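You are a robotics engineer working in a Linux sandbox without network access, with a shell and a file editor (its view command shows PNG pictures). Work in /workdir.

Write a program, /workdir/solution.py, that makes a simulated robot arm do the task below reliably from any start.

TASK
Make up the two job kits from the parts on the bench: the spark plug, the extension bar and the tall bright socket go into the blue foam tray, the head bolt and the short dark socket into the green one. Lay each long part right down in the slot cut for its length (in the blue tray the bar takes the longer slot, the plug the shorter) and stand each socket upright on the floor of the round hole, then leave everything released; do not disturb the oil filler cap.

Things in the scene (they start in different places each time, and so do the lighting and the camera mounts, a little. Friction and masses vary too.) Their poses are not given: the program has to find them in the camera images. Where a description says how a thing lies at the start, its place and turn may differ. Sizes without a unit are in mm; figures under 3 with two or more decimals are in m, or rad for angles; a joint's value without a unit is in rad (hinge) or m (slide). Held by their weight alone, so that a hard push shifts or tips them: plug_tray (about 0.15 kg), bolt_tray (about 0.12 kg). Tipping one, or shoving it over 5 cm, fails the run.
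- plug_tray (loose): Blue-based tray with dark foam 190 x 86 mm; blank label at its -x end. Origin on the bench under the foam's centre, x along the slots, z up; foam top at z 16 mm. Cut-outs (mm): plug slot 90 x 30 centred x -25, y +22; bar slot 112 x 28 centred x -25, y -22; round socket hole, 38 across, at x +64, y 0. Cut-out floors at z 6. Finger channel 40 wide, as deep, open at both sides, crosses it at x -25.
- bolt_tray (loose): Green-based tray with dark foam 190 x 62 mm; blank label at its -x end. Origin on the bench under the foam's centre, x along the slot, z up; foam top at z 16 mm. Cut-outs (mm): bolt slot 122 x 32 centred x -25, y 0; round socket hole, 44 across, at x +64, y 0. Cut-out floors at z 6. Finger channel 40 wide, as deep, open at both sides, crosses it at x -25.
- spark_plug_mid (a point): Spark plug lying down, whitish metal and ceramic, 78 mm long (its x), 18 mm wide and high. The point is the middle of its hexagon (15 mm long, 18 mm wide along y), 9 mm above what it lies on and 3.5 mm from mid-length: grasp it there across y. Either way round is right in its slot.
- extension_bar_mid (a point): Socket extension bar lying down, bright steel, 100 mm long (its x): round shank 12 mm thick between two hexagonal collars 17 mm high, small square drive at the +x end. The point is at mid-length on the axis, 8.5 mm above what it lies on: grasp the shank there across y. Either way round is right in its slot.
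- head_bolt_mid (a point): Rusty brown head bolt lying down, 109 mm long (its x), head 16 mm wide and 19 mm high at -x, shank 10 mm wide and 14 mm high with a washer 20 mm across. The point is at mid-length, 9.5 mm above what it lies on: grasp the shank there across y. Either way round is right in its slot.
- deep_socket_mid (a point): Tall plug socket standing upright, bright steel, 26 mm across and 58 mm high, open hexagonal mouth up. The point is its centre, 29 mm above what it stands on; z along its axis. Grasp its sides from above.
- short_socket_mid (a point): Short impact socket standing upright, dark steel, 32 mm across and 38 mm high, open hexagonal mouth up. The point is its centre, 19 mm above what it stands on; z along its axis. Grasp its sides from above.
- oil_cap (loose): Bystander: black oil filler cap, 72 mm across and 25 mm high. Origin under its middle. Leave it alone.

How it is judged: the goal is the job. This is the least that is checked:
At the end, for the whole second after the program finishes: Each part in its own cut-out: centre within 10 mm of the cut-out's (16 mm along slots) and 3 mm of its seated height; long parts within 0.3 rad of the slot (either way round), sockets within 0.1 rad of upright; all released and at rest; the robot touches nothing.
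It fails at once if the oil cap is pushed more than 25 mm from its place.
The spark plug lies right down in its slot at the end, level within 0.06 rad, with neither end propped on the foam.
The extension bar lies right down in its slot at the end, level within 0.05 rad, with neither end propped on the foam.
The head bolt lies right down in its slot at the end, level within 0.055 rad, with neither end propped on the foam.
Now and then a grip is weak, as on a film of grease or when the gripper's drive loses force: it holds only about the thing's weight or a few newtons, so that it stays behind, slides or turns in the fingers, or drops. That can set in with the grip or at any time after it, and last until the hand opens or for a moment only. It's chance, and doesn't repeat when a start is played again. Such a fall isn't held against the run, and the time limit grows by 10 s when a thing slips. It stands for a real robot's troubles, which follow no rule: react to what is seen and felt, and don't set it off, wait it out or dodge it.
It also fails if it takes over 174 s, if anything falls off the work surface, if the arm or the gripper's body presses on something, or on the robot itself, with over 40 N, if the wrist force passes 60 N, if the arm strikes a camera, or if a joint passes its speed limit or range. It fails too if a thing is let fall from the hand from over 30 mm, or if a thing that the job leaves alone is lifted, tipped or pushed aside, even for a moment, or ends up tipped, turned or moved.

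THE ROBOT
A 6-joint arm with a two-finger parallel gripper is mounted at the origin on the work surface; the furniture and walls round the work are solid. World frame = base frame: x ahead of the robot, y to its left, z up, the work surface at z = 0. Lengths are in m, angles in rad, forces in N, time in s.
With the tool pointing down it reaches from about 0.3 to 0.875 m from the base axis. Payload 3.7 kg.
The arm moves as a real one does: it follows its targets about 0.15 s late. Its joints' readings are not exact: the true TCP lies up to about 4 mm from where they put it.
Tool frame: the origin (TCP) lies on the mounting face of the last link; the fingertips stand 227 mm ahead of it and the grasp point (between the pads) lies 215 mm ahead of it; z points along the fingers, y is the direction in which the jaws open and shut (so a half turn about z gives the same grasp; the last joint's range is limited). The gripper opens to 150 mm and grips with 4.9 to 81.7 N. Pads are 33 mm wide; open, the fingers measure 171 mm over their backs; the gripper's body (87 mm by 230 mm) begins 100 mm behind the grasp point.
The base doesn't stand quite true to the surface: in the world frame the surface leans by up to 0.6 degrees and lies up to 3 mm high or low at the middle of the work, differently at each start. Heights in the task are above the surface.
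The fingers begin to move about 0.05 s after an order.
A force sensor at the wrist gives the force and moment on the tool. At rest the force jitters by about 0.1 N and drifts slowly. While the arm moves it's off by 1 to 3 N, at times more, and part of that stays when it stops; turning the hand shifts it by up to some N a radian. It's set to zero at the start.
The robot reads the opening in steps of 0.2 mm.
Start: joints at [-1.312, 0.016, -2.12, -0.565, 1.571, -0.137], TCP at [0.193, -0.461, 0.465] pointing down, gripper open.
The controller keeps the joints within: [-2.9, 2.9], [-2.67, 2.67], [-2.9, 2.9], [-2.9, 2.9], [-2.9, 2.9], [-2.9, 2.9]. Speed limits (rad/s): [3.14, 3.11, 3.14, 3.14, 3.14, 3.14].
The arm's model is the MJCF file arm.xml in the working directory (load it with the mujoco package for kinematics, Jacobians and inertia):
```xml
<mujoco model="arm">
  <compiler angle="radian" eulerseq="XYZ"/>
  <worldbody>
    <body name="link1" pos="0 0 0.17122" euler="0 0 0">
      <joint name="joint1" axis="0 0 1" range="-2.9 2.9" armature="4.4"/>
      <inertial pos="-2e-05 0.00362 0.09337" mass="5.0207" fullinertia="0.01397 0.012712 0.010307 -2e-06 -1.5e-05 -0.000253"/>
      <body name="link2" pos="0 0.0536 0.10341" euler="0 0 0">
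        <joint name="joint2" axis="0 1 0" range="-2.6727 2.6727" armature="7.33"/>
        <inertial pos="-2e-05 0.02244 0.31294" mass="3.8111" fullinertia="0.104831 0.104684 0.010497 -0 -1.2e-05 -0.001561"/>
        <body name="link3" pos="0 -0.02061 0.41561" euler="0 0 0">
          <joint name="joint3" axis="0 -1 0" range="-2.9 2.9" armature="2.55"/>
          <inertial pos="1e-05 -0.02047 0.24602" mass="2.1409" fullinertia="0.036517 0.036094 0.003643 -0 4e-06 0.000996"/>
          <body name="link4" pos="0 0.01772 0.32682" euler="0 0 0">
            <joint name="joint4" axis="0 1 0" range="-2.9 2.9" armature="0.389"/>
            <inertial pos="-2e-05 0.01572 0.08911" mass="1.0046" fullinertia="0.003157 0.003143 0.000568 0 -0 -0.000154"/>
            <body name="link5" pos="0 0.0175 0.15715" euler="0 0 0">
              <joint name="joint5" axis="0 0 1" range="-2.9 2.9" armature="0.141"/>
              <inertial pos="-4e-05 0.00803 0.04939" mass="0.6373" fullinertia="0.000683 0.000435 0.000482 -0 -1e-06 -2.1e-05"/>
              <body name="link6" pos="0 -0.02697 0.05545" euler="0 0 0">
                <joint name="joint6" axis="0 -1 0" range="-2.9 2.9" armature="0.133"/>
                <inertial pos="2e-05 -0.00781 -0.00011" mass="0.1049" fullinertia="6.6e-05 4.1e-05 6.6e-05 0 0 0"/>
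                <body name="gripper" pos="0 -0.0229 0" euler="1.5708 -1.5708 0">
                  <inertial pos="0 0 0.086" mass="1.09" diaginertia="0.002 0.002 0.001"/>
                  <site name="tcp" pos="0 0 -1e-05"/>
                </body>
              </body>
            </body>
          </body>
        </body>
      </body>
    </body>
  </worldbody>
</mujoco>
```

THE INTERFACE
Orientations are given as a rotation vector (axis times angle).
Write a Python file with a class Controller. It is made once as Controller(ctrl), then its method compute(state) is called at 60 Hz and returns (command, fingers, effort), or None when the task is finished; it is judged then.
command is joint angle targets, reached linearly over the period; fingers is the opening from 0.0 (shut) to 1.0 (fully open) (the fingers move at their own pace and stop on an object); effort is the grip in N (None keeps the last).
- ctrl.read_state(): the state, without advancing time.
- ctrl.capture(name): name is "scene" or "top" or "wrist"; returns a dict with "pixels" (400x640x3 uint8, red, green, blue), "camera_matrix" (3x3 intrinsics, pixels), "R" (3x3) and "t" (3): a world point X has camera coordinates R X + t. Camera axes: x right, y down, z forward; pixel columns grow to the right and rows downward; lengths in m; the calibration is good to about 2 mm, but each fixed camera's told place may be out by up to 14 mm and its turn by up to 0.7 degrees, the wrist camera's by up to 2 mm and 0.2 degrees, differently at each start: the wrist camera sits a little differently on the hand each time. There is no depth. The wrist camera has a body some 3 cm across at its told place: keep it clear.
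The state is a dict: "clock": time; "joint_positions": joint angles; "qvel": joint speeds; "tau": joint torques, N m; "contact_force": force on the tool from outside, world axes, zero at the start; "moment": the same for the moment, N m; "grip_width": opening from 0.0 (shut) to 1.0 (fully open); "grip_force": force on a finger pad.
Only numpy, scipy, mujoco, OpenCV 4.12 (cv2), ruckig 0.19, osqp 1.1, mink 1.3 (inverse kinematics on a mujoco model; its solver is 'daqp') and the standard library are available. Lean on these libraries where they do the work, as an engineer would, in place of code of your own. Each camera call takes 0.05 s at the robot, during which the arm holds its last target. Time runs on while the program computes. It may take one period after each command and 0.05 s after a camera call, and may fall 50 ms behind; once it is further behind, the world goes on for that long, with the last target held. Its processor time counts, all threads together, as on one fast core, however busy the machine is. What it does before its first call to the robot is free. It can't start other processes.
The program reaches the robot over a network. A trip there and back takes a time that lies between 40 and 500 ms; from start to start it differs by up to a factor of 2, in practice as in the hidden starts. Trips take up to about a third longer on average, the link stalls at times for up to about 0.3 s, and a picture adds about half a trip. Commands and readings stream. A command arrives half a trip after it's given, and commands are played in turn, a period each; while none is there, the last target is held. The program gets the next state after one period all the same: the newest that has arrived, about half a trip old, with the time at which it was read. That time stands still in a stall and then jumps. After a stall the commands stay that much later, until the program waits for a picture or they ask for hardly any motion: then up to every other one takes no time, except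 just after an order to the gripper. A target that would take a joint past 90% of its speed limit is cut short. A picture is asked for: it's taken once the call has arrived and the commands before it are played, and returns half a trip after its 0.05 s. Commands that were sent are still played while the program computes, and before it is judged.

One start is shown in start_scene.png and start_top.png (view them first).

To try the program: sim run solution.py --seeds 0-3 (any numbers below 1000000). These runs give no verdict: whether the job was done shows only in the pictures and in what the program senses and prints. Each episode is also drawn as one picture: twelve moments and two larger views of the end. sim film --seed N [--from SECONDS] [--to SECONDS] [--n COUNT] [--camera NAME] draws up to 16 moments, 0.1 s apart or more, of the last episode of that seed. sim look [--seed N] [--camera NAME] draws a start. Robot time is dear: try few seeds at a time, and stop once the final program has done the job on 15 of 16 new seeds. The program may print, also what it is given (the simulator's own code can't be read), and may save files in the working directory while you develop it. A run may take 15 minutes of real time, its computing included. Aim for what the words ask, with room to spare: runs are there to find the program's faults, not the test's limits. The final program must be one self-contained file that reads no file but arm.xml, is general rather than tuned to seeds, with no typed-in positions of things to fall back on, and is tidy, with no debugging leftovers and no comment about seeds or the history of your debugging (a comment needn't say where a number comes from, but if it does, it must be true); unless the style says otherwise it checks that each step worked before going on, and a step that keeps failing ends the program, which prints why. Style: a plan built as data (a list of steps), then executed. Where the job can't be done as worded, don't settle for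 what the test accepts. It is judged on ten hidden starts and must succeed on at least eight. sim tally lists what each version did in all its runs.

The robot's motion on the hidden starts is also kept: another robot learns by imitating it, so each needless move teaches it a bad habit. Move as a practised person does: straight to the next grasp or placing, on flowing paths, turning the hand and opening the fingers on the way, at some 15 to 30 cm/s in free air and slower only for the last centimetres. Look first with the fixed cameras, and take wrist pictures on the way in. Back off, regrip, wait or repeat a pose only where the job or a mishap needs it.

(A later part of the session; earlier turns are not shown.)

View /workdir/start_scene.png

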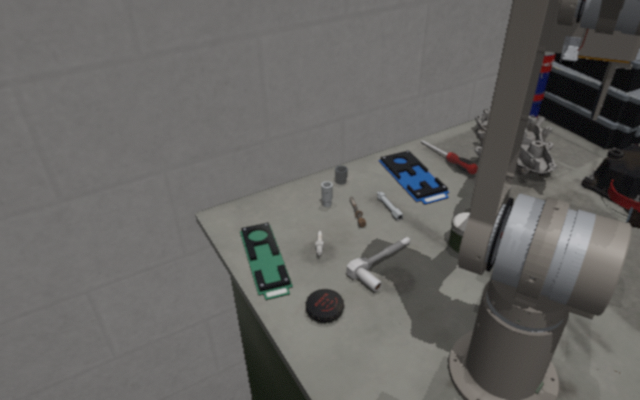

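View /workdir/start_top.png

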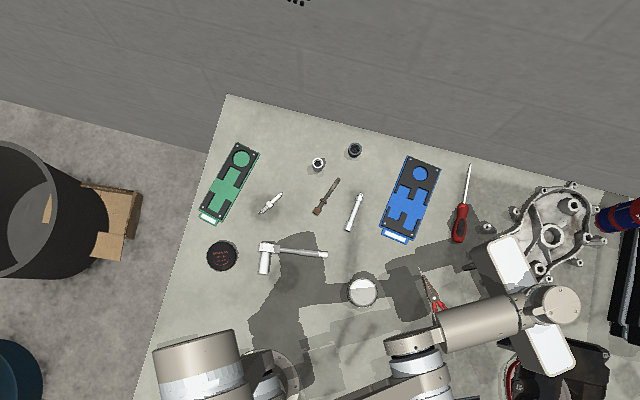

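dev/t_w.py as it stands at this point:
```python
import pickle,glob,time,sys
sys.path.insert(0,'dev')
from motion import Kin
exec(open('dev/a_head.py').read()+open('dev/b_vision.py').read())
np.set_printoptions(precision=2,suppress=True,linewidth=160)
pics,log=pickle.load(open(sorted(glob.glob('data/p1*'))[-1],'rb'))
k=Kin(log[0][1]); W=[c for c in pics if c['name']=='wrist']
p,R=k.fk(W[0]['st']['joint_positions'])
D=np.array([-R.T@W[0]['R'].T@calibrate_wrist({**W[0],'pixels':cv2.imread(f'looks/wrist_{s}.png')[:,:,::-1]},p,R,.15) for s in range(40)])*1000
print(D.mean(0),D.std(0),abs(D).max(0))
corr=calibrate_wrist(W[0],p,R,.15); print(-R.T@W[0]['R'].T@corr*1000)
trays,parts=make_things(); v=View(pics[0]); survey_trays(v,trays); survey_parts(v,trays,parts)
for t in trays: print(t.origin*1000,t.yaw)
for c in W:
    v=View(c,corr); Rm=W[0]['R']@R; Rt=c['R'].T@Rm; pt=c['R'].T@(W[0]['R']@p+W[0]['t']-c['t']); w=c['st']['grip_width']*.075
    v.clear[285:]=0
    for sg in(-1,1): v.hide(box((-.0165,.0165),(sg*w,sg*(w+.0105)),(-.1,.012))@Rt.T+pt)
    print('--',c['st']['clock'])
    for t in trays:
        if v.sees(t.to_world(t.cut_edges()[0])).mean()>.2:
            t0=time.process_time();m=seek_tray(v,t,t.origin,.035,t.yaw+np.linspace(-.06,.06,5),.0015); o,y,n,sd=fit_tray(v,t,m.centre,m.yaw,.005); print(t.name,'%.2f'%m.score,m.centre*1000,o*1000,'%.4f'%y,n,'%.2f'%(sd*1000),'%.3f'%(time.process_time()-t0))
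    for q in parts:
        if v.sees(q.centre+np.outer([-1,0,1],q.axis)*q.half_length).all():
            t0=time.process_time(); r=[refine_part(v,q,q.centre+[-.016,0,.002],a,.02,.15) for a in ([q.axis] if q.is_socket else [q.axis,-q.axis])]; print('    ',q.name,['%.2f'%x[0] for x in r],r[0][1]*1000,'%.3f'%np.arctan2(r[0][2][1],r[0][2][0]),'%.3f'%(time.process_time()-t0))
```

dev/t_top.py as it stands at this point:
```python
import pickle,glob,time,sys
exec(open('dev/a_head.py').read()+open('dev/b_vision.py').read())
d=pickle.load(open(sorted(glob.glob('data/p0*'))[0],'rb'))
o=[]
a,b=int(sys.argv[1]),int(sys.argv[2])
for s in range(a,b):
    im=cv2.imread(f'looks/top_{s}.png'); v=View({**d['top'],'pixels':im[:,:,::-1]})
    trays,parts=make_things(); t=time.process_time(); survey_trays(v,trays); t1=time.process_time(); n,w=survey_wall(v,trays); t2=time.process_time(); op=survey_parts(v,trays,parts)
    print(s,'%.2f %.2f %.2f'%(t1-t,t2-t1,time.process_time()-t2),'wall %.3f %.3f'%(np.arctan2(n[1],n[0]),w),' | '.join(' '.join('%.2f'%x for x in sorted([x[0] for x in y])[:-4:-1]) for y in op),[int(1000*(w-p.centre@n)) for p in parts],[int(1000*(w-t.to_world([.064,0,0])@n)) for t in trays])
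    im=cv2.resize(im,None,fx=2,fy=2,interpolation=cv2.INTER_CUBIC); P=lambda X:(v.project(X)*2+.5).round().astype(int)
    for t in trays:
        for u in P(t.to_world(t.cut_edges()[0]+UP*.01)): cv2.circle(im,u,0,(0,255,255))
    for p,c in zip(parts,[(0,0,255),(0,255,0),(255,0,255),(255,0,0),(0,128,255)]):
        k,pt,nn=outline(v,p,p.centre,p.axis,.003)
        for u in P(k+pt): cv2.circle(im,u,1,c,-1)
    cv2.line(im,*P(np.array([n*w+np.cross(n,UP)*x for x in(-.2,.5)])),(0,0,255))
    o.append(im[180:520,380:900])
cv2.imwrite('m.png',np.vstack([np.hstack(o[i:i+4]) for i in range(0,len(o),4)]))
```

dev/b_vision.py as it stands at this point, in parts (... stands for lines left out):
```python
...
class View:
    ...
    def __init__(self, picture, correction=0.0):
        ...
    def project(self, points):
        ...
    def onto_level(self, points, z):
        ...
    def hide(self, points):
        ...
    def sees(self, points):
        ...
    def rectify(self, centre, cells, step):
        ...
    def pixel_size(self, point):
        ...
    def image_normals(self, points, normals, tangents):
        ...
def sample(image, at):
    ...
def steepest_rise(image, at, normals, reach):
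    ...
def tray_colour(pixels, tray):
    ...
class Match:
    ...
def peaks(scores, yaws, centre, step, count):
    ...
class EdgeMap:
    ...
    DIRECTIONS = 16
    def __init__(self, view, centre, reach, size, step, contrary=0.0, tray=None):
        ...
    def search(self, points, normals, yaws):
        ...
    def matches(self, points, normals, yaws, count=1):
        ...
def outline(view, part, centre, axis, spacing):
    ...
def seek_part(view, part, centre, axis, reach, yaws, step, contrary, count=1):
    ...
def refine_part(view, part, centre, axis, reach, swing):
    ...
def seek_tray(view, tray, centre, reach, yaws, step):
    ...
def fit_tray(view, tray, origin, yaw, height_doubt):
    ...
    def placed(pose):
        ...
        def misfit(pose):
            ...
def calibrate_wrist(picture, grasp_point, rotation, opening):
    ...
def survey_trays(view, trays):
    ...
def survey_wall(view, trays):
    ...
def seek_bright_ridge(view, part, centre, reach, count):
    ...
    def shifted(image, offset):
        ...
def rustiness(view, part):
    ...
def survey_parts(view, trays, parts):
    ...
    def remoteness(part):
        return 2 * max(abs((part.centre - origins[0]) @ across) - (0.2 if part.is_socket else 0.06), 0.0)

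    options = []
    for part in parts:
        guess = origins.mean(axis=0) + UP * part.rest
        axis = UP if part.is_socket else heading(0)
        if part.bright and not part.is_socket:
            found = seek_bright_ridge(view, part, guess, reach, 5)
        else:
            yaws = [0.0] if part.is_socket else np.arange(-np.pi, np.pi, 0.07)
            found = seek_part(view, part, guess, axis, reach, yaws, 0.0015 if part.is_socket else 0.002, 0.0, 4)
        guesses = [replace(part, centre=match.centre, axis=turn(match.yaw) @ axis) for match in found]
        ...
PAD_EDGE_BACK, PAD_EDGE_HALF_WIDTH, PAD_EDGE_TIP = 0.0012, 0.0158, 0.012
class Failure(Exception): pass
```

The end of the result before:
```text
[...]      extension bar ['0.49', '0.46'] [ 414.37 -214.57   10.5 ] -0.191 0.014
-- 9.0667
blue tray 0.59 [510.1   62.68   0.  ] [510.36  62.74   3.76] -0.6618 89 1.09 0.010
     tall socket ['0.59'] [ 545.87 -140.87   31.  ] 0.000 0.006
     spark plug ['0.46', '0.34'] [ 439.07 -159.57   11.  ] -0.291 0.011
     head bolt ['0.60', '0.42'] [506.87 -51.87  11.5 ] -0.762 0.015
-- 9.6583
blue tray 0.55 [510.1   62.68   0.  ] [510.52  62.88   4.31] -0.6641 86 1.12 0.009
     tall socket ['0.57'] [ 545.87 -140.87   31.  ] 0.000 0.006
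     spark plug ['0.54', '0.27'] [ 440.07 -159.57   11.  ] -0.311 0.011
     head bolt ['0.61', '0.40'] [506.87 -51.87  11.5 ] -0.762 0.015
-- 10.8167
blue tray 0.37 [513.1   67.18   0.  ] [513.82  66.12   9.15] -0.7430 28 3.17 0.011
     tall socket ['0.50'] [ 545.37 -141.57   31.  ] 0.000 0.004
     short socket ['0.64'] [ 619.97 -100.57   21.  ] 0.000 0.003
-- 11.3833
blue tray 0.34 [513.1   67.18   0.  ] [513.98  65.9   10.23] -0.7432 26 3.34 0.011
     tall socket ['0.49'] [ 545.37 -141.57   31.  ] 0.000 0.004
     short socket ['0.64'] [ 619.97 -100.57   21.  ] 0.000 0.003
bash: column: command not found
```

```bash
cd /workdir; python dev/t_top.py 0 80 | cut -d'|' -f3,4,5 | awk '{printf "%s: %s %s %s | %s %s | %s    %s", NR-1,$1,$2,$3,$5,$6,$(NF-4),(NR%4?"":"\n")}'
cat > dev/t_w2.py <<'E'
src=open('dev/t_w.py').read(); exec(src[:src.index('for c in W:')])
trays[0].origin=np.array([.5102,.0628,.004]);trays[0].yaw=-.665
trays[1].origin=np.array([.3826,-.3184,.0024]);trays[1].yaw=-.448
o=[]
for i,t in ((2,trays[1]),(8,trays[0]),(10,trays[0]),(4,trays[0])):
    v=View(W[i],corr); pts,nn=t.cut_edges()
    facing = np.sum(nn * ((v.eye - t.origin) @ turn(t.yaw) - pts), axis=1) < 0
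    pts[:, 2] = np.where(facing, FLOOR, FOAM_TOP)
    u=v.project(t.to_world(pts)); c=np.clip(u.mean(0).astype(int)-[80,130],0,[480,200]); 
    im=cv2.resize(W[i]['pixels'][c[1]:c[1]+200,c[0]:c[0]+160,::-1],None,fx=5,fy=5,interpolation=cv2.INTER_CUBIC)
    for x in (u-c)*5+2: cv2.circle(im,x.round().astype(int),2,(0,0,255),-1)
    o.append(im)
cv2.imwrite('m.png',np.vstack([np.hstack(o[:2]),np.hstack(o[2:])]))
E
python dev/t_w2.py
```

View /workdir/m.png

```text
0: 0.87 0.65 0.63 | 1.00 0.69 | 196,    1: 0.86 0.63 0.59 | 0.97 0.70 | 188,    2: 0.81 0.65 0.62 | 0.98 0.65 | 172,    3: 0.83 0.65 0.55 | 1.00 0.66 | 180,    
4: 0.69 0.65 0.61 | 1.00 0.60 | 219,    5: 0.67 0.64 0.60 | 0.98 0.58 | 236,    6: 0.78 0.60 0.56 | 0.93 0.63 | 172,    7: 0.87 0.65 0.60 | 0.95 0.68 | 209,    
8: 0.77 0.64 0.62 | 0.97 0.64 | 232,    9: 0.75 0.64 0.64 | 1.00 0.61 | 161,    10: 0.86 0.65 0.60 | 0.96 0.71 | 201,    11: 0.92 0.65 0.60 | 0.97 0.77 | 180,    
12: 0.71 0.65 0.53 | 0.99 0.63 | 171,    13: 0.95 0.65 0.63 | 0.98 0.77 | 254,    14: 0.94 0.65 0.64 | 1.00 0.77 | 184,    15: 0.71 0.65 0.62 | 0.97 0.57 | 208,    
16: 0.84 0.65 0.44 | 0.99 0.66 | 204,    17: 0.99 0.65 0.61 | 0.96 0.78 | 230,    18: 0.85 0.72 0.57 | 0.99 0.68 | 179,    19: 0.82 0.65 0.60 | 0.99 0.67 | 189,    
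20: 0.93 0.92 0.55 | 0.93 0.85 | 158,    21: 0.87 0.65 0.59 | 0.99 0.71 | 209,    22: 0.76 0.64 0.63 | 0.97 0.63 | 164,    23: 0.95 0.72 0.64 | 0.95 0.77 | 224,    
24: 0.77 0.65 0.60 | 1.00 0.66 | 158,    25: 0.70 0.67 0.64 | 0.98 0.61 | 151,    26: 0.78 0.62 0.59 | 0.94 0.66 | 214,    27: 0.75 0.74 0.64 | 0.99 0.63 | 194,    
28: 0.84 0.74 0.65 | 0.98 0.69 | 192,    29: 0.89 0.72 0.67 | 1.00 0.74 | 170,    30: 0.89 0.62 0.60 | 0.96 0.76 | 217,    31: 0.81 0.65 0.64 | 1.00 0.65 | 243,    
32: 0.71 0.66 0.58 | 0.94 0.58 | 159,    33: 0.70 0.58 0.50 | 0.91 0.53 | 259,    34: 0.69 0.60 0.54 | 0.93 0.58 | 208,    35: 0.72 0.62 0.55 | 0.92 0.60 | 164,    
36: 0.72 0.65 0.53 | 0.99 0.59 | 177,    37: 0.75 0.64 0.57 | 0.97 0.61 | 173,    38: 0.76 0.65 0.55 | 1.00 0.61 | 170,    39: 0.78 0.65 0.58 | 1.00 0.64 | 195,    
40: 0.84 0.65 0.56 | 0.99 0.69 | 223,    41: 0.84 0.66 0.59 | 1.00 0.71 | 205,    42: 0.71 0.65 0.61 | 0.99 0.59 | 176,    43: 0.85 0.65 0.55 | 0.98 0.70 | 162,    
44: 0.69 0.67 0.67 | 0.99 0.56 | 202,    45: 0.86 0.60 0.56 | 0.89 0.73 | 225,    46: 0.72 0.57 0.51 | 0.89 0.61 | 224,    47: 0.95 0.71 0.67 | 0.99 0.77 | 228,    
48: 0.78 0.67 0.62 | 0.97 0.65 | 208,    49: 0.84 0.80 0.65 | 0.99 0.67 | 177,    50: 0.92 0.65 0.64 | 1.00 0.78 | 233,    51: 0.73 0.56 0.52 | 1.00 0.62 | 204,    
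52: 0.94 0.65 0.63 | 1.00 0.73 | 225,    53: 0.86 0.59 0.54 | 0.92 0.69 | 176,    54: 0.72 0.62 0.57 | 0.95 0.60 | 184,    55: 0.74 0.65 0.62 | 0.97 0.59 | 179,    
56: 0.83 0.65 0.54 | 0.98 0.68 | 202,    57: 0.92 0.62 0.54 | 0.98 0.76 | 206,    58: 0.95 0.64 0.60 | 0.97 0.78 | 192,    59: 0.81 0.65 0.63 | 0.99 0.62 | 193,    
60: 0.77 0.69 0.63 | 0.99 0.64 | 151,    61: 0.74 0.65 0.59 | 0.99 0.61 | 185,    62: 0.78 0.59 0.53 | 0.97 0.56 | 164,    63: 0.90 0.65 0.63 | 0.96 0.75 | 158,    
64: 0.68 0.65 0.64 | 1.00 0.56 | 232,    65: 0.89 0.69 0.64 | 0.98 0.76 | 212,    66: 0.85 0.65 0.64 | 1.00 0.66 | 228,    67: 0.91 0.65 0.65 | 1.00 0.75 | 220,    
68: 0.79 0.68 0.65 | 0.99 0.66 | 196,    69: 0.92 0.65 0.62 | 0.99 0.70 | 242,    70: 0.80 0.65 0.56 | 0.99 0.64 | 205,    71: 0.82 0.64 0.63 | 0.97 0.65 | 241,    
72: 0.91 0.63 0.62 | 0.96 0.75 | 249,    73: 0.89 0.74 0.65 | 0.97 0.75 | 238,    74: 0.93 0.68 0.64 | 0.98 0.78 | 214,    75: 0.64 0.64 0.61 | 0.98 0.55 | 242,    
76: 0.92 0.67 0.64 | 0.96 0.75 | 245,    77: 0.93 0.65 0.60 | 0.98 0.76 | 217,    78: 0.67 0.65 0.58 | 0.99 0.62 | 172,    79: 0.90 0.65 0.59 | 0.99 0.70 | 172,    
[-0.86 -0.89  0.09] [0.91 0.79 0.85] [3.22 2.44 1.63]
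[-0.01 -1.4   0.33]
[523.6   61.18   0.  ] -0.6815926535897909
[ 389.14 -323.93    0.  ] -0.4415926535897907
```

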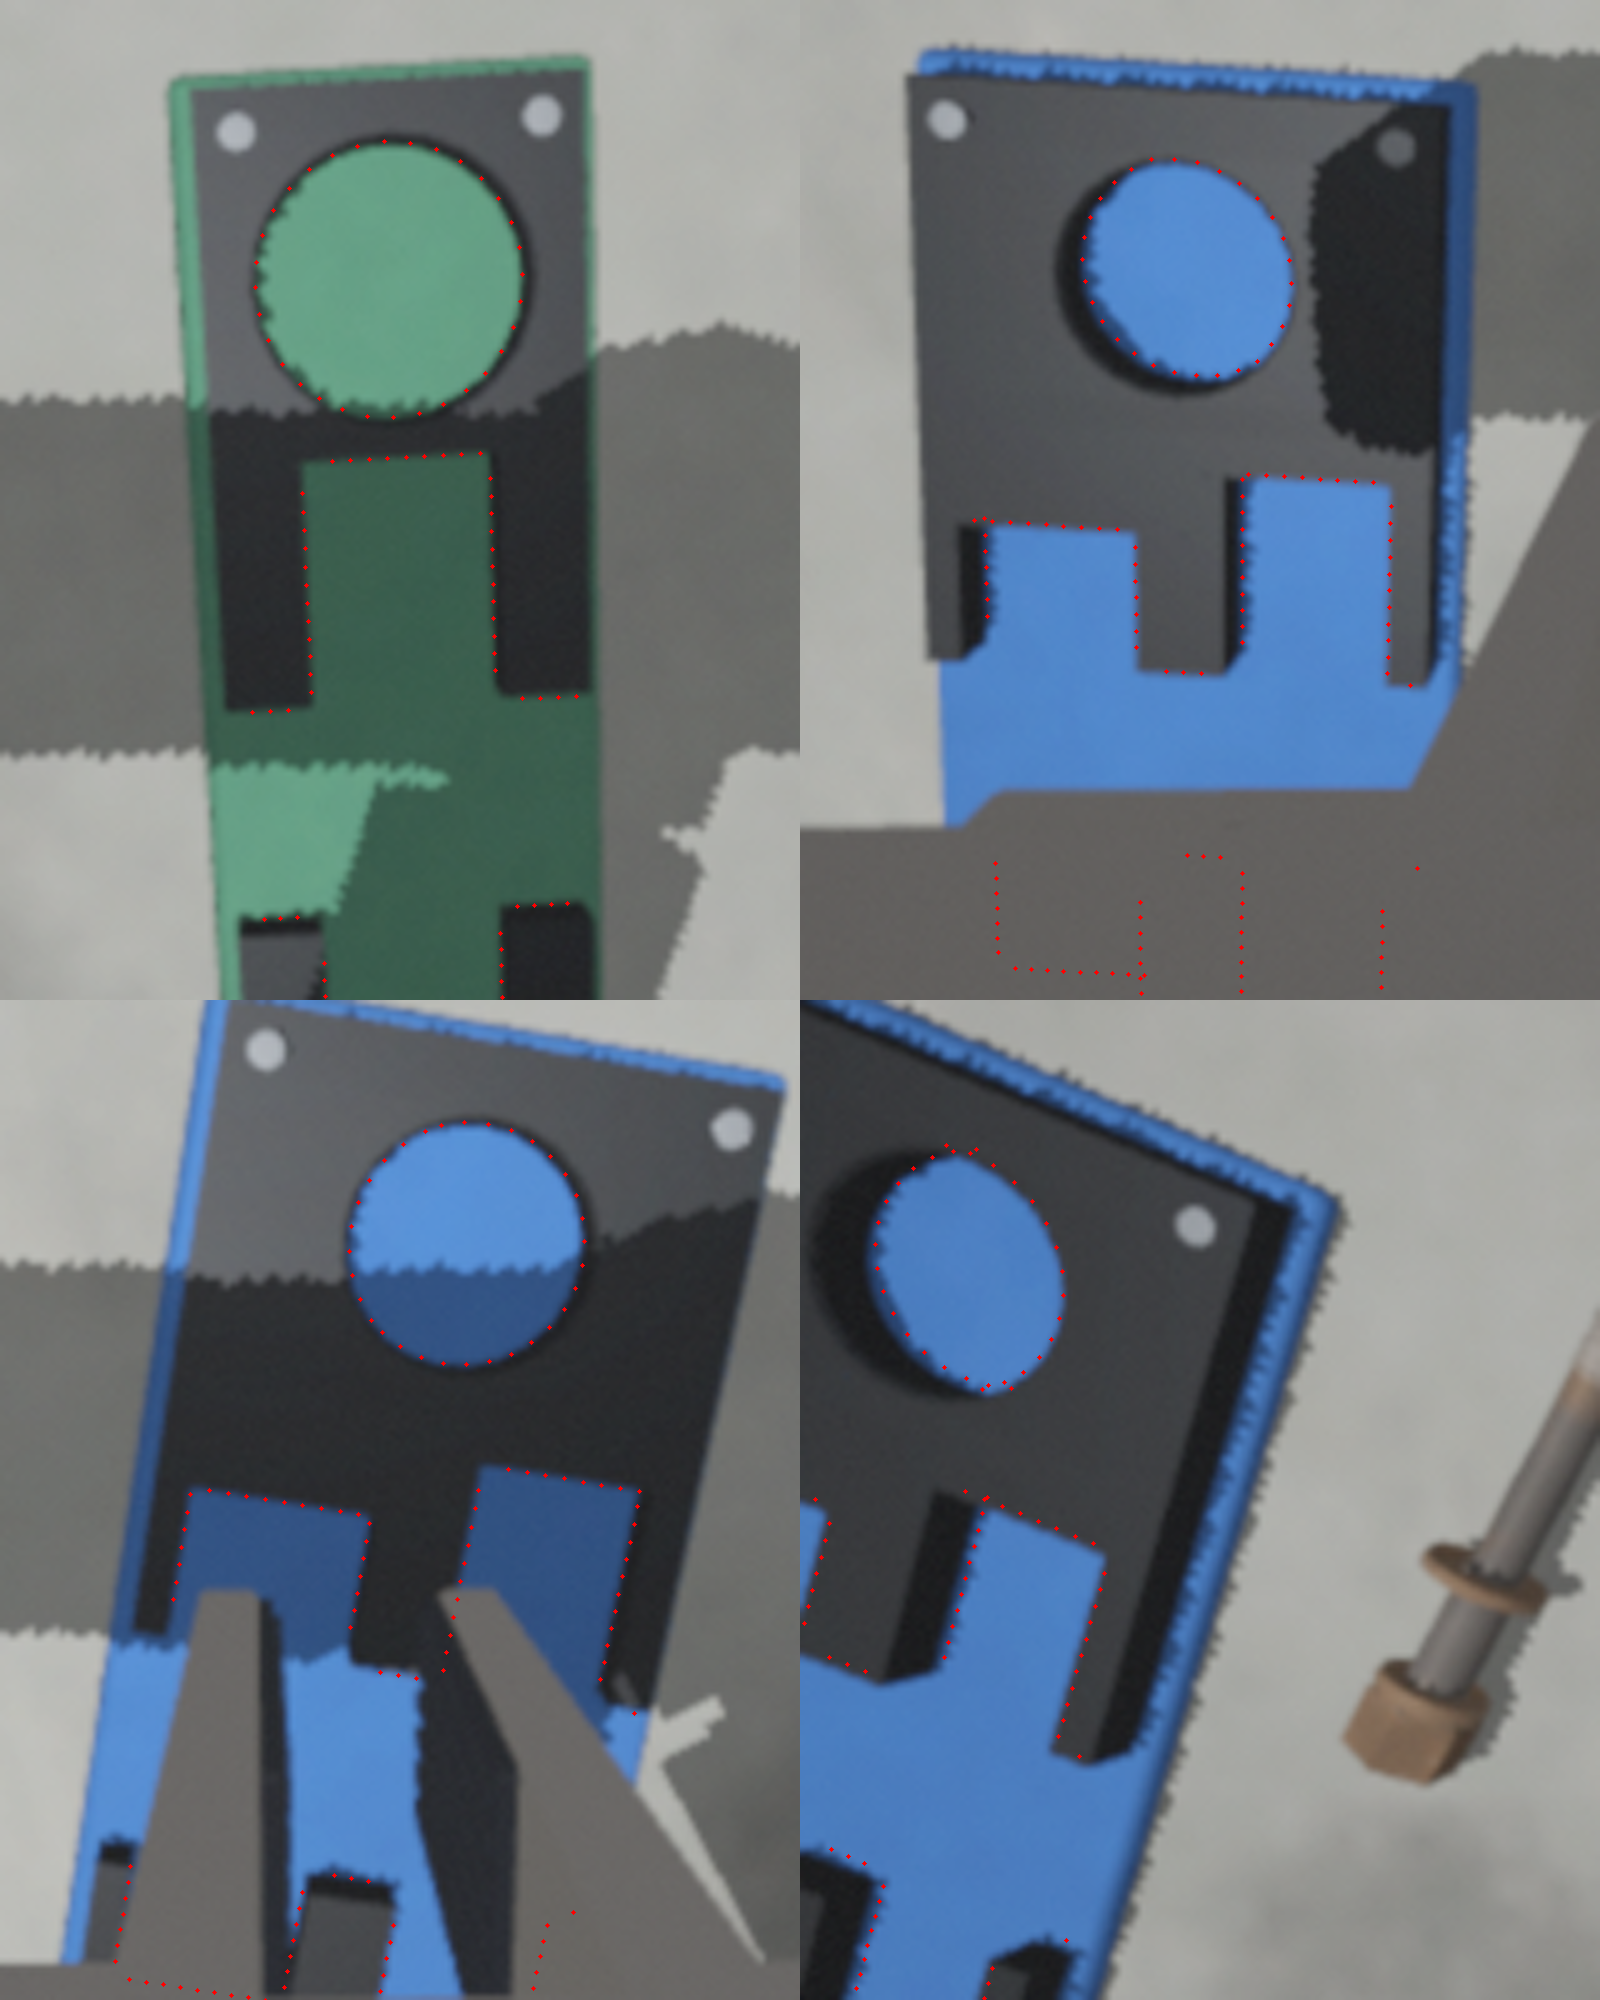

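```bash
cd /workdir; cat > dev/t_w3.py <<'E'
src=open('dev/t_w.py').read(); exec(src[:src.index('for c in W:')])
trays[0].origin=np.array([.5102,.0628,.004]);trays[0].yaw=-.665
trays[1].origin=np.array([.3826,-.3184,.0024]);trays[1].yaw=-.448
obs=[]
for c in W[2::2]:
    v=View(c,corr); Rm=W[0]['R']@R; Rt=c['R'].T@Rm; pt=c['R'].T@(W[0]['R']@p+W[0]['t']-c['t']); w=c['st']['grip_width']*.075
    v.clear[285:]=0
    for sg in(-1,1): v.hide(box((-.0165,.0165),(sg*w,sg*(w+.0105)),(-.1,.012))@Rt.T+pt)
    for ti,t in enumerate(trays):
        pts,nn=t.cut_edges(); facing = np.sum(nn * ((v.eye - t.origin) @ turn(t.yaw) - pts), axis=1) < 0
        pts[:, 2] = np.where(facing, FLOOR, FOAM_TOP); X=t.to_world(pts); ow=nn@turn(t.yaw).T
        ex,sh=tray_colour(v.pixels,t); inw=v.image_normals(X,-ow,np.cross(ow,UP))
        r,con=steepest_rise(sh,v.project(X),inw,4); e,_=steepest_rise(ex,r,inw,1.5); ok=(con>.04)&v.sees(X)
        if ok.sum()>20: obs.append((v,ti,pts[ok],e[ok],inw[ok]))
def F(x,mask):
    g=x[8:]*mask; out=[]
    for v,ti,pts,e,inw in obs:
        q=x[4*ti:4*ti+4]; Xc=(pts@turn(q[3]).T+q[:3]/1000)@v.R.T+v.t; n=Xc[:,:2]/Xc[:,2:]; r2=(n*n).sum(1)[:,None]
        u=n*(1+g[0]*r2)*v.K[0,0]*(1+g[1])+v.K[:2,2]+g[2:4]; out.append(((u-e)*inw).sum(1)+g[4])
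    return np.r_[np.concatenate(out),x[8:]*1e-3]
x0=np.r_[trays[0].origin*1000,trays[0].yaw,trays[1].origin*1000,trays[1].yaw,np.zeros(5)]
np.set_printoptions(precision=4)
for m in([0,0,0,0,0],[0,0,0,0,1],[1,0,0,0,1],[0,1,0,0,1],[1,1,0,0,1],[1,0,1,1,1],[1,1,1,1,1]):
    s=least_squares(F,x0,args=(np.array(m),),loss='cauchy',f_scale=.5,x_scale='jac'); print(m,'%.1f'%s.cost,len(s.fun),s.x)
E
python dev/t_w3.py
python - <<'E'
s=open('dev/b_vision.py').read()
s=s.replace("""            found = seek_bright_ridge(view, part, guess, reach, 5)
""","""            found = seek_bright_ridge(view, part, guess, reach, 5)
            for match in found:
                match.score += seek_part(view, part, match.centre, heading(match.yaw), 0.008,
                                         np.add.outer([0, np.pi], [-0.08, 0, 0.08]).ravel(), 0.0012, 0.3)[0].score
""")
open('dev/b_vision.py','w').write(s)
s=open('dev/t_top.py').read()
s=s.replace("for s in range(a,b):","for s in (range(a,b) if len(sys.argv)==3 else map(int,sys.argv[1:])):")
open('dev/t_top.py','w').write(s)
E
python dev/t_top.py 0 80 | cut -d'|' -f3,4,5 | awk '{printf "%s: %s %s %s | %s %s | %s    %s", NR-1,$1,$2,$3,$5,$6,$(NF-4),(NR%4?"":"\n")}';  python dev/t_top.py 4 5 15 20 25 27 28 32 44 49 60 64 75 78 34 42 >/dev/null
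```

View /workdir/m.png

```text
[-0.86 -0.89  0.09] [0.91 0.79 0.85] [3.22 2.44 1.63]
[-0.01 -1.4   0.33]
[523.6   61.18   0.  ] -0.6815926535897909
[ 389.14 -323.93    0.  ] -0.4415926535897907
[0, 0, 0, 0, 0] 53.0 576 [ 510.234    63.1166    4.6009   -0.6688  382.65   -318.5357    1.1849   -0.4467    0.        0.        0.        0.        0.    ]
[0, 0, 0, 0, 1] 32.1 576 [ 510.0401   63.289     4.7692   -0.6709  382.4703 -318.5318    0.7252   -0.4479    0.        0.        0.        0.       -0.4656]
[1, 0, 0, 0, 1] 28.2 576 [ 509.8349   63.3545    3.7998   -0.668   382.3702 -318.5387    0.0582   -0.4477    0.0055    0.        0.        0.       -0.4621]
[0, 1, 0, 0, 1] 32.1 576 [ 509.9855   63.307     4.4203   -0.6707  382.4117 -318.4997    0.3969   -0.4479   -0.        0.0013    0.        0.       -0.464 ]
[1, 1, 0, 0, 1] 28.2 576 [ 509.8676   63.3424    4.0211   -0.668   382.4095 -318.5603    0.2773   -0.4476    0.0057   -0.0008    0.        0.       -0.4634]
[1, 0, 1, 1, 1] 27.5 576 [ 510.1044   62.7052    3.4999   -0.6671  382.6227 -319.2245   -0.4712   -0.4472    0.0073   -0.       -0.5289    0.6579   -0.4617]
[1, 1, 1, 1, 1] 27.5 576 [ 510.08     62.6385    3.8784   -0.6671  382.6144 -319.3039   -0.0556   -0.4471    0.0075   -0.0014   -0.6188    0.591    -0.4632]
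0: 1.24 1.10 1.07 | 1.44 0.90 | 196,    1: 1.23 1.06 1.02 | 1.32 0.91 | 188,    2: 1.22 1.07 1.01 | 1.43 0.90 | 172,    3: 1.19 1.02 0.90 | 1.31 0.87 | 180,    
4: 1.04 1.03 1.01 | 1.35 0.85 | 219,    5: 1.01 0.96 0.83 | 1.29 0.81 | 236,    6: 1.12 1.08 1.04 | 1.33 0.85 | 172,    7: 1.25 1.08 0.98 | 1.29 0.90 | 209,    
8: 1.12 1.07 0.96 | 1.40 0.87 | 232,    9: 1.11 1.07 1.05 | 1.38 0.82 | 161,    10: 1.13 1.05 1.04 | 1.33 0.93 | 201,    11: 1.46 1.12 1.01 | 1.46 1.05 | 180,    
12: 1.04 1.01 0.75 | 1.30 0.84 | 171,    13: 1.41 1.09 1.09 | 1.34 1.01 | 254,    14: 1.42 1.12 1.02 | 1.41 1.01 | 184,    15: 1.08 1.02 0.95 | 1.29 0.76 | 208,    
16: 1.19 1.02 0.72 | 1.32 0.86 | 204,    17: 1.46 1.07 1.02 | 1.31 0.99 | 230,    18: 1.17 1.05 0.97 | 1.33 0.89 | 179,    19: 1.21 1.00 1.00 | 1.30 0.88 | 189,    
20: 1.44 1.39 0.85 | 1.48 1.12 | 158,    21: 1.31 1.01 0.95 | 1.31 0.95 | 209,    22: 1.09 1.08 1.07 | 1.33 0.84 | 164,    23: 1.49 1.10 1.01 | 1.50 1.05 | 224,    
24: 1.11 1.08 1.03 | 1.37 0.88 | 158,    25: 1.12 0.99 0.79 | 1.41 0.84 | 151,    26: 1.09 1.02 1.02 | 1.29 0.85 | 214,    27: 1.09 1.08 0.86 | 1.35 0.84 | 194,    
28: 1.17 1.09 1.06 | 1.35 0.88 | 192,    29: 1.26 1.02 1.00 | 1.40 0.95 | 170,    30: 1.33 1.02 0.99 | 1.36 1.03 | 217,    31: 1.15 1.07 1.02 | 1.32 0.86 | 243,    
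32: 1.02 0.99 0.83 | 1.25 0.78 | 159,    33: 1.10 1.07 0.96 | 1.28 0.77 | 259,    34: 1.05 1.02 0.93 | 1.28 0.78 | 208,    35: 1.06 1.00 0.83 | 1.26 0.80 | 164,    
36: 1.10 1.09 0.96 | 1.36 0.78 | 177,    37: 1.15 1.02 0.87 | 1.28 0.85 | 173,    38: 1.17 1.11 0.93 | 1.32 0.82 | 170,    39: 1.12 1.06 0.92 | 1.31 0.85 | 195,    
40: 1.25 1.09 0.94 | 1.34 0.91 | 223,    41: 1.19 0.96 0.91 | 1.35 0.93 | 205,    42: 1.09 1.05 0.97 | 1.34 0.81 | 176,    43: 1.20 1.05 0.77 | 1.31 0.91 | 162,    
44: 1.08 1.02 0.93 | 1.37 0.77 | 202,    45: 1.34 1.03 0.98 | 1.28 1.00 | 225,    46: 1.02 0.98 0.84 | 1.28 0.83 | 224,    47: 1.33 1.06 1.01 | 1.37 0.98 | 228,    
48: 1.19 0.99 0.93 | 1.32 0.87 | 208,    49: 1.10 1.07 0.99 | 1.35 0.88 | 208,    50: 1.44 1.11 1.10 | 1.48 1.05 | 233,    51: 1.07 0.89 0.84 | 1.34 0.96 | 204,    
52: 1.52 1.01 0.84 | 1.57 1.02 | 225,    53: 1.20 1.03 1.00 | 1.30 0.89 | 176,    54: 1.06 1.03 1.00 | 1.31 0.81 | 184,    55: 1.09 1.07 1.06 | 1.33 0.81 | 179,    
56: 1.14 1.06 0.95 | 1.32 0.88 | 202,    57: 1.28 1.06 0.92 | 1.31 0.97 | 206,    58: 1.44 1.06 0.94 | 1.41 1.02 | 192,    59: 1.18 1.03 0.98 | 1.32 0.84 | 193,    
60: 1.20 1.07 1.05 | 1.45 0.89 | 151,    61: 1.12 1.10 0.96 | 1.35 0.83 | 185,    62: 1.12 0.88 0.88 | 1.30 0.96 | 164,    63: 1.25 1.04 0.88 | 1.29 0.95 | 158,    
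64: 1.06 1.06 1.03 | 1.34 0.74 | 232,    65: 1.39 1.10 1.10 | 1.48 1.03 | 212,    66: 1.13 1.07 0.97 | 1.33 0.86 | 228,    67: 1.31 1.19 1.18 | 1.55 0.99 | 220,    
68: 1.13 1.12 1.05 | 1.50 0.91 | 196,    69: 1.28 1.06 1.06 | 1.34 0.90 | 242,    70: 1.18 1.10 0.95 | 1.35 0.87 | 205,    71: 1.24 1.04 1.04 | 1.31 0.86 | 241,    
72: 1.39 1.08 0.93 | 1.32 1.00 | 249,    73: 1.23 1.12 1.12 | 1.40 0.96 | 238,    74: 1.41 1.02 1.01 | 1.58 1.03 | 214,    75: 1.02 1.01 1.01 | 1.31 0.77 | 242,    
76: 1.45 1.09 1.07 | 1.44 1.01 | 245,    77: 1.33 1.00 0.99 | 1.47 1.00 | 217,    78: 1.11 0.99 0.94 | 1.37 0.82 | 172,    79: 1.24 1.05 0.76 | 1.30 0.88 | 172,
```

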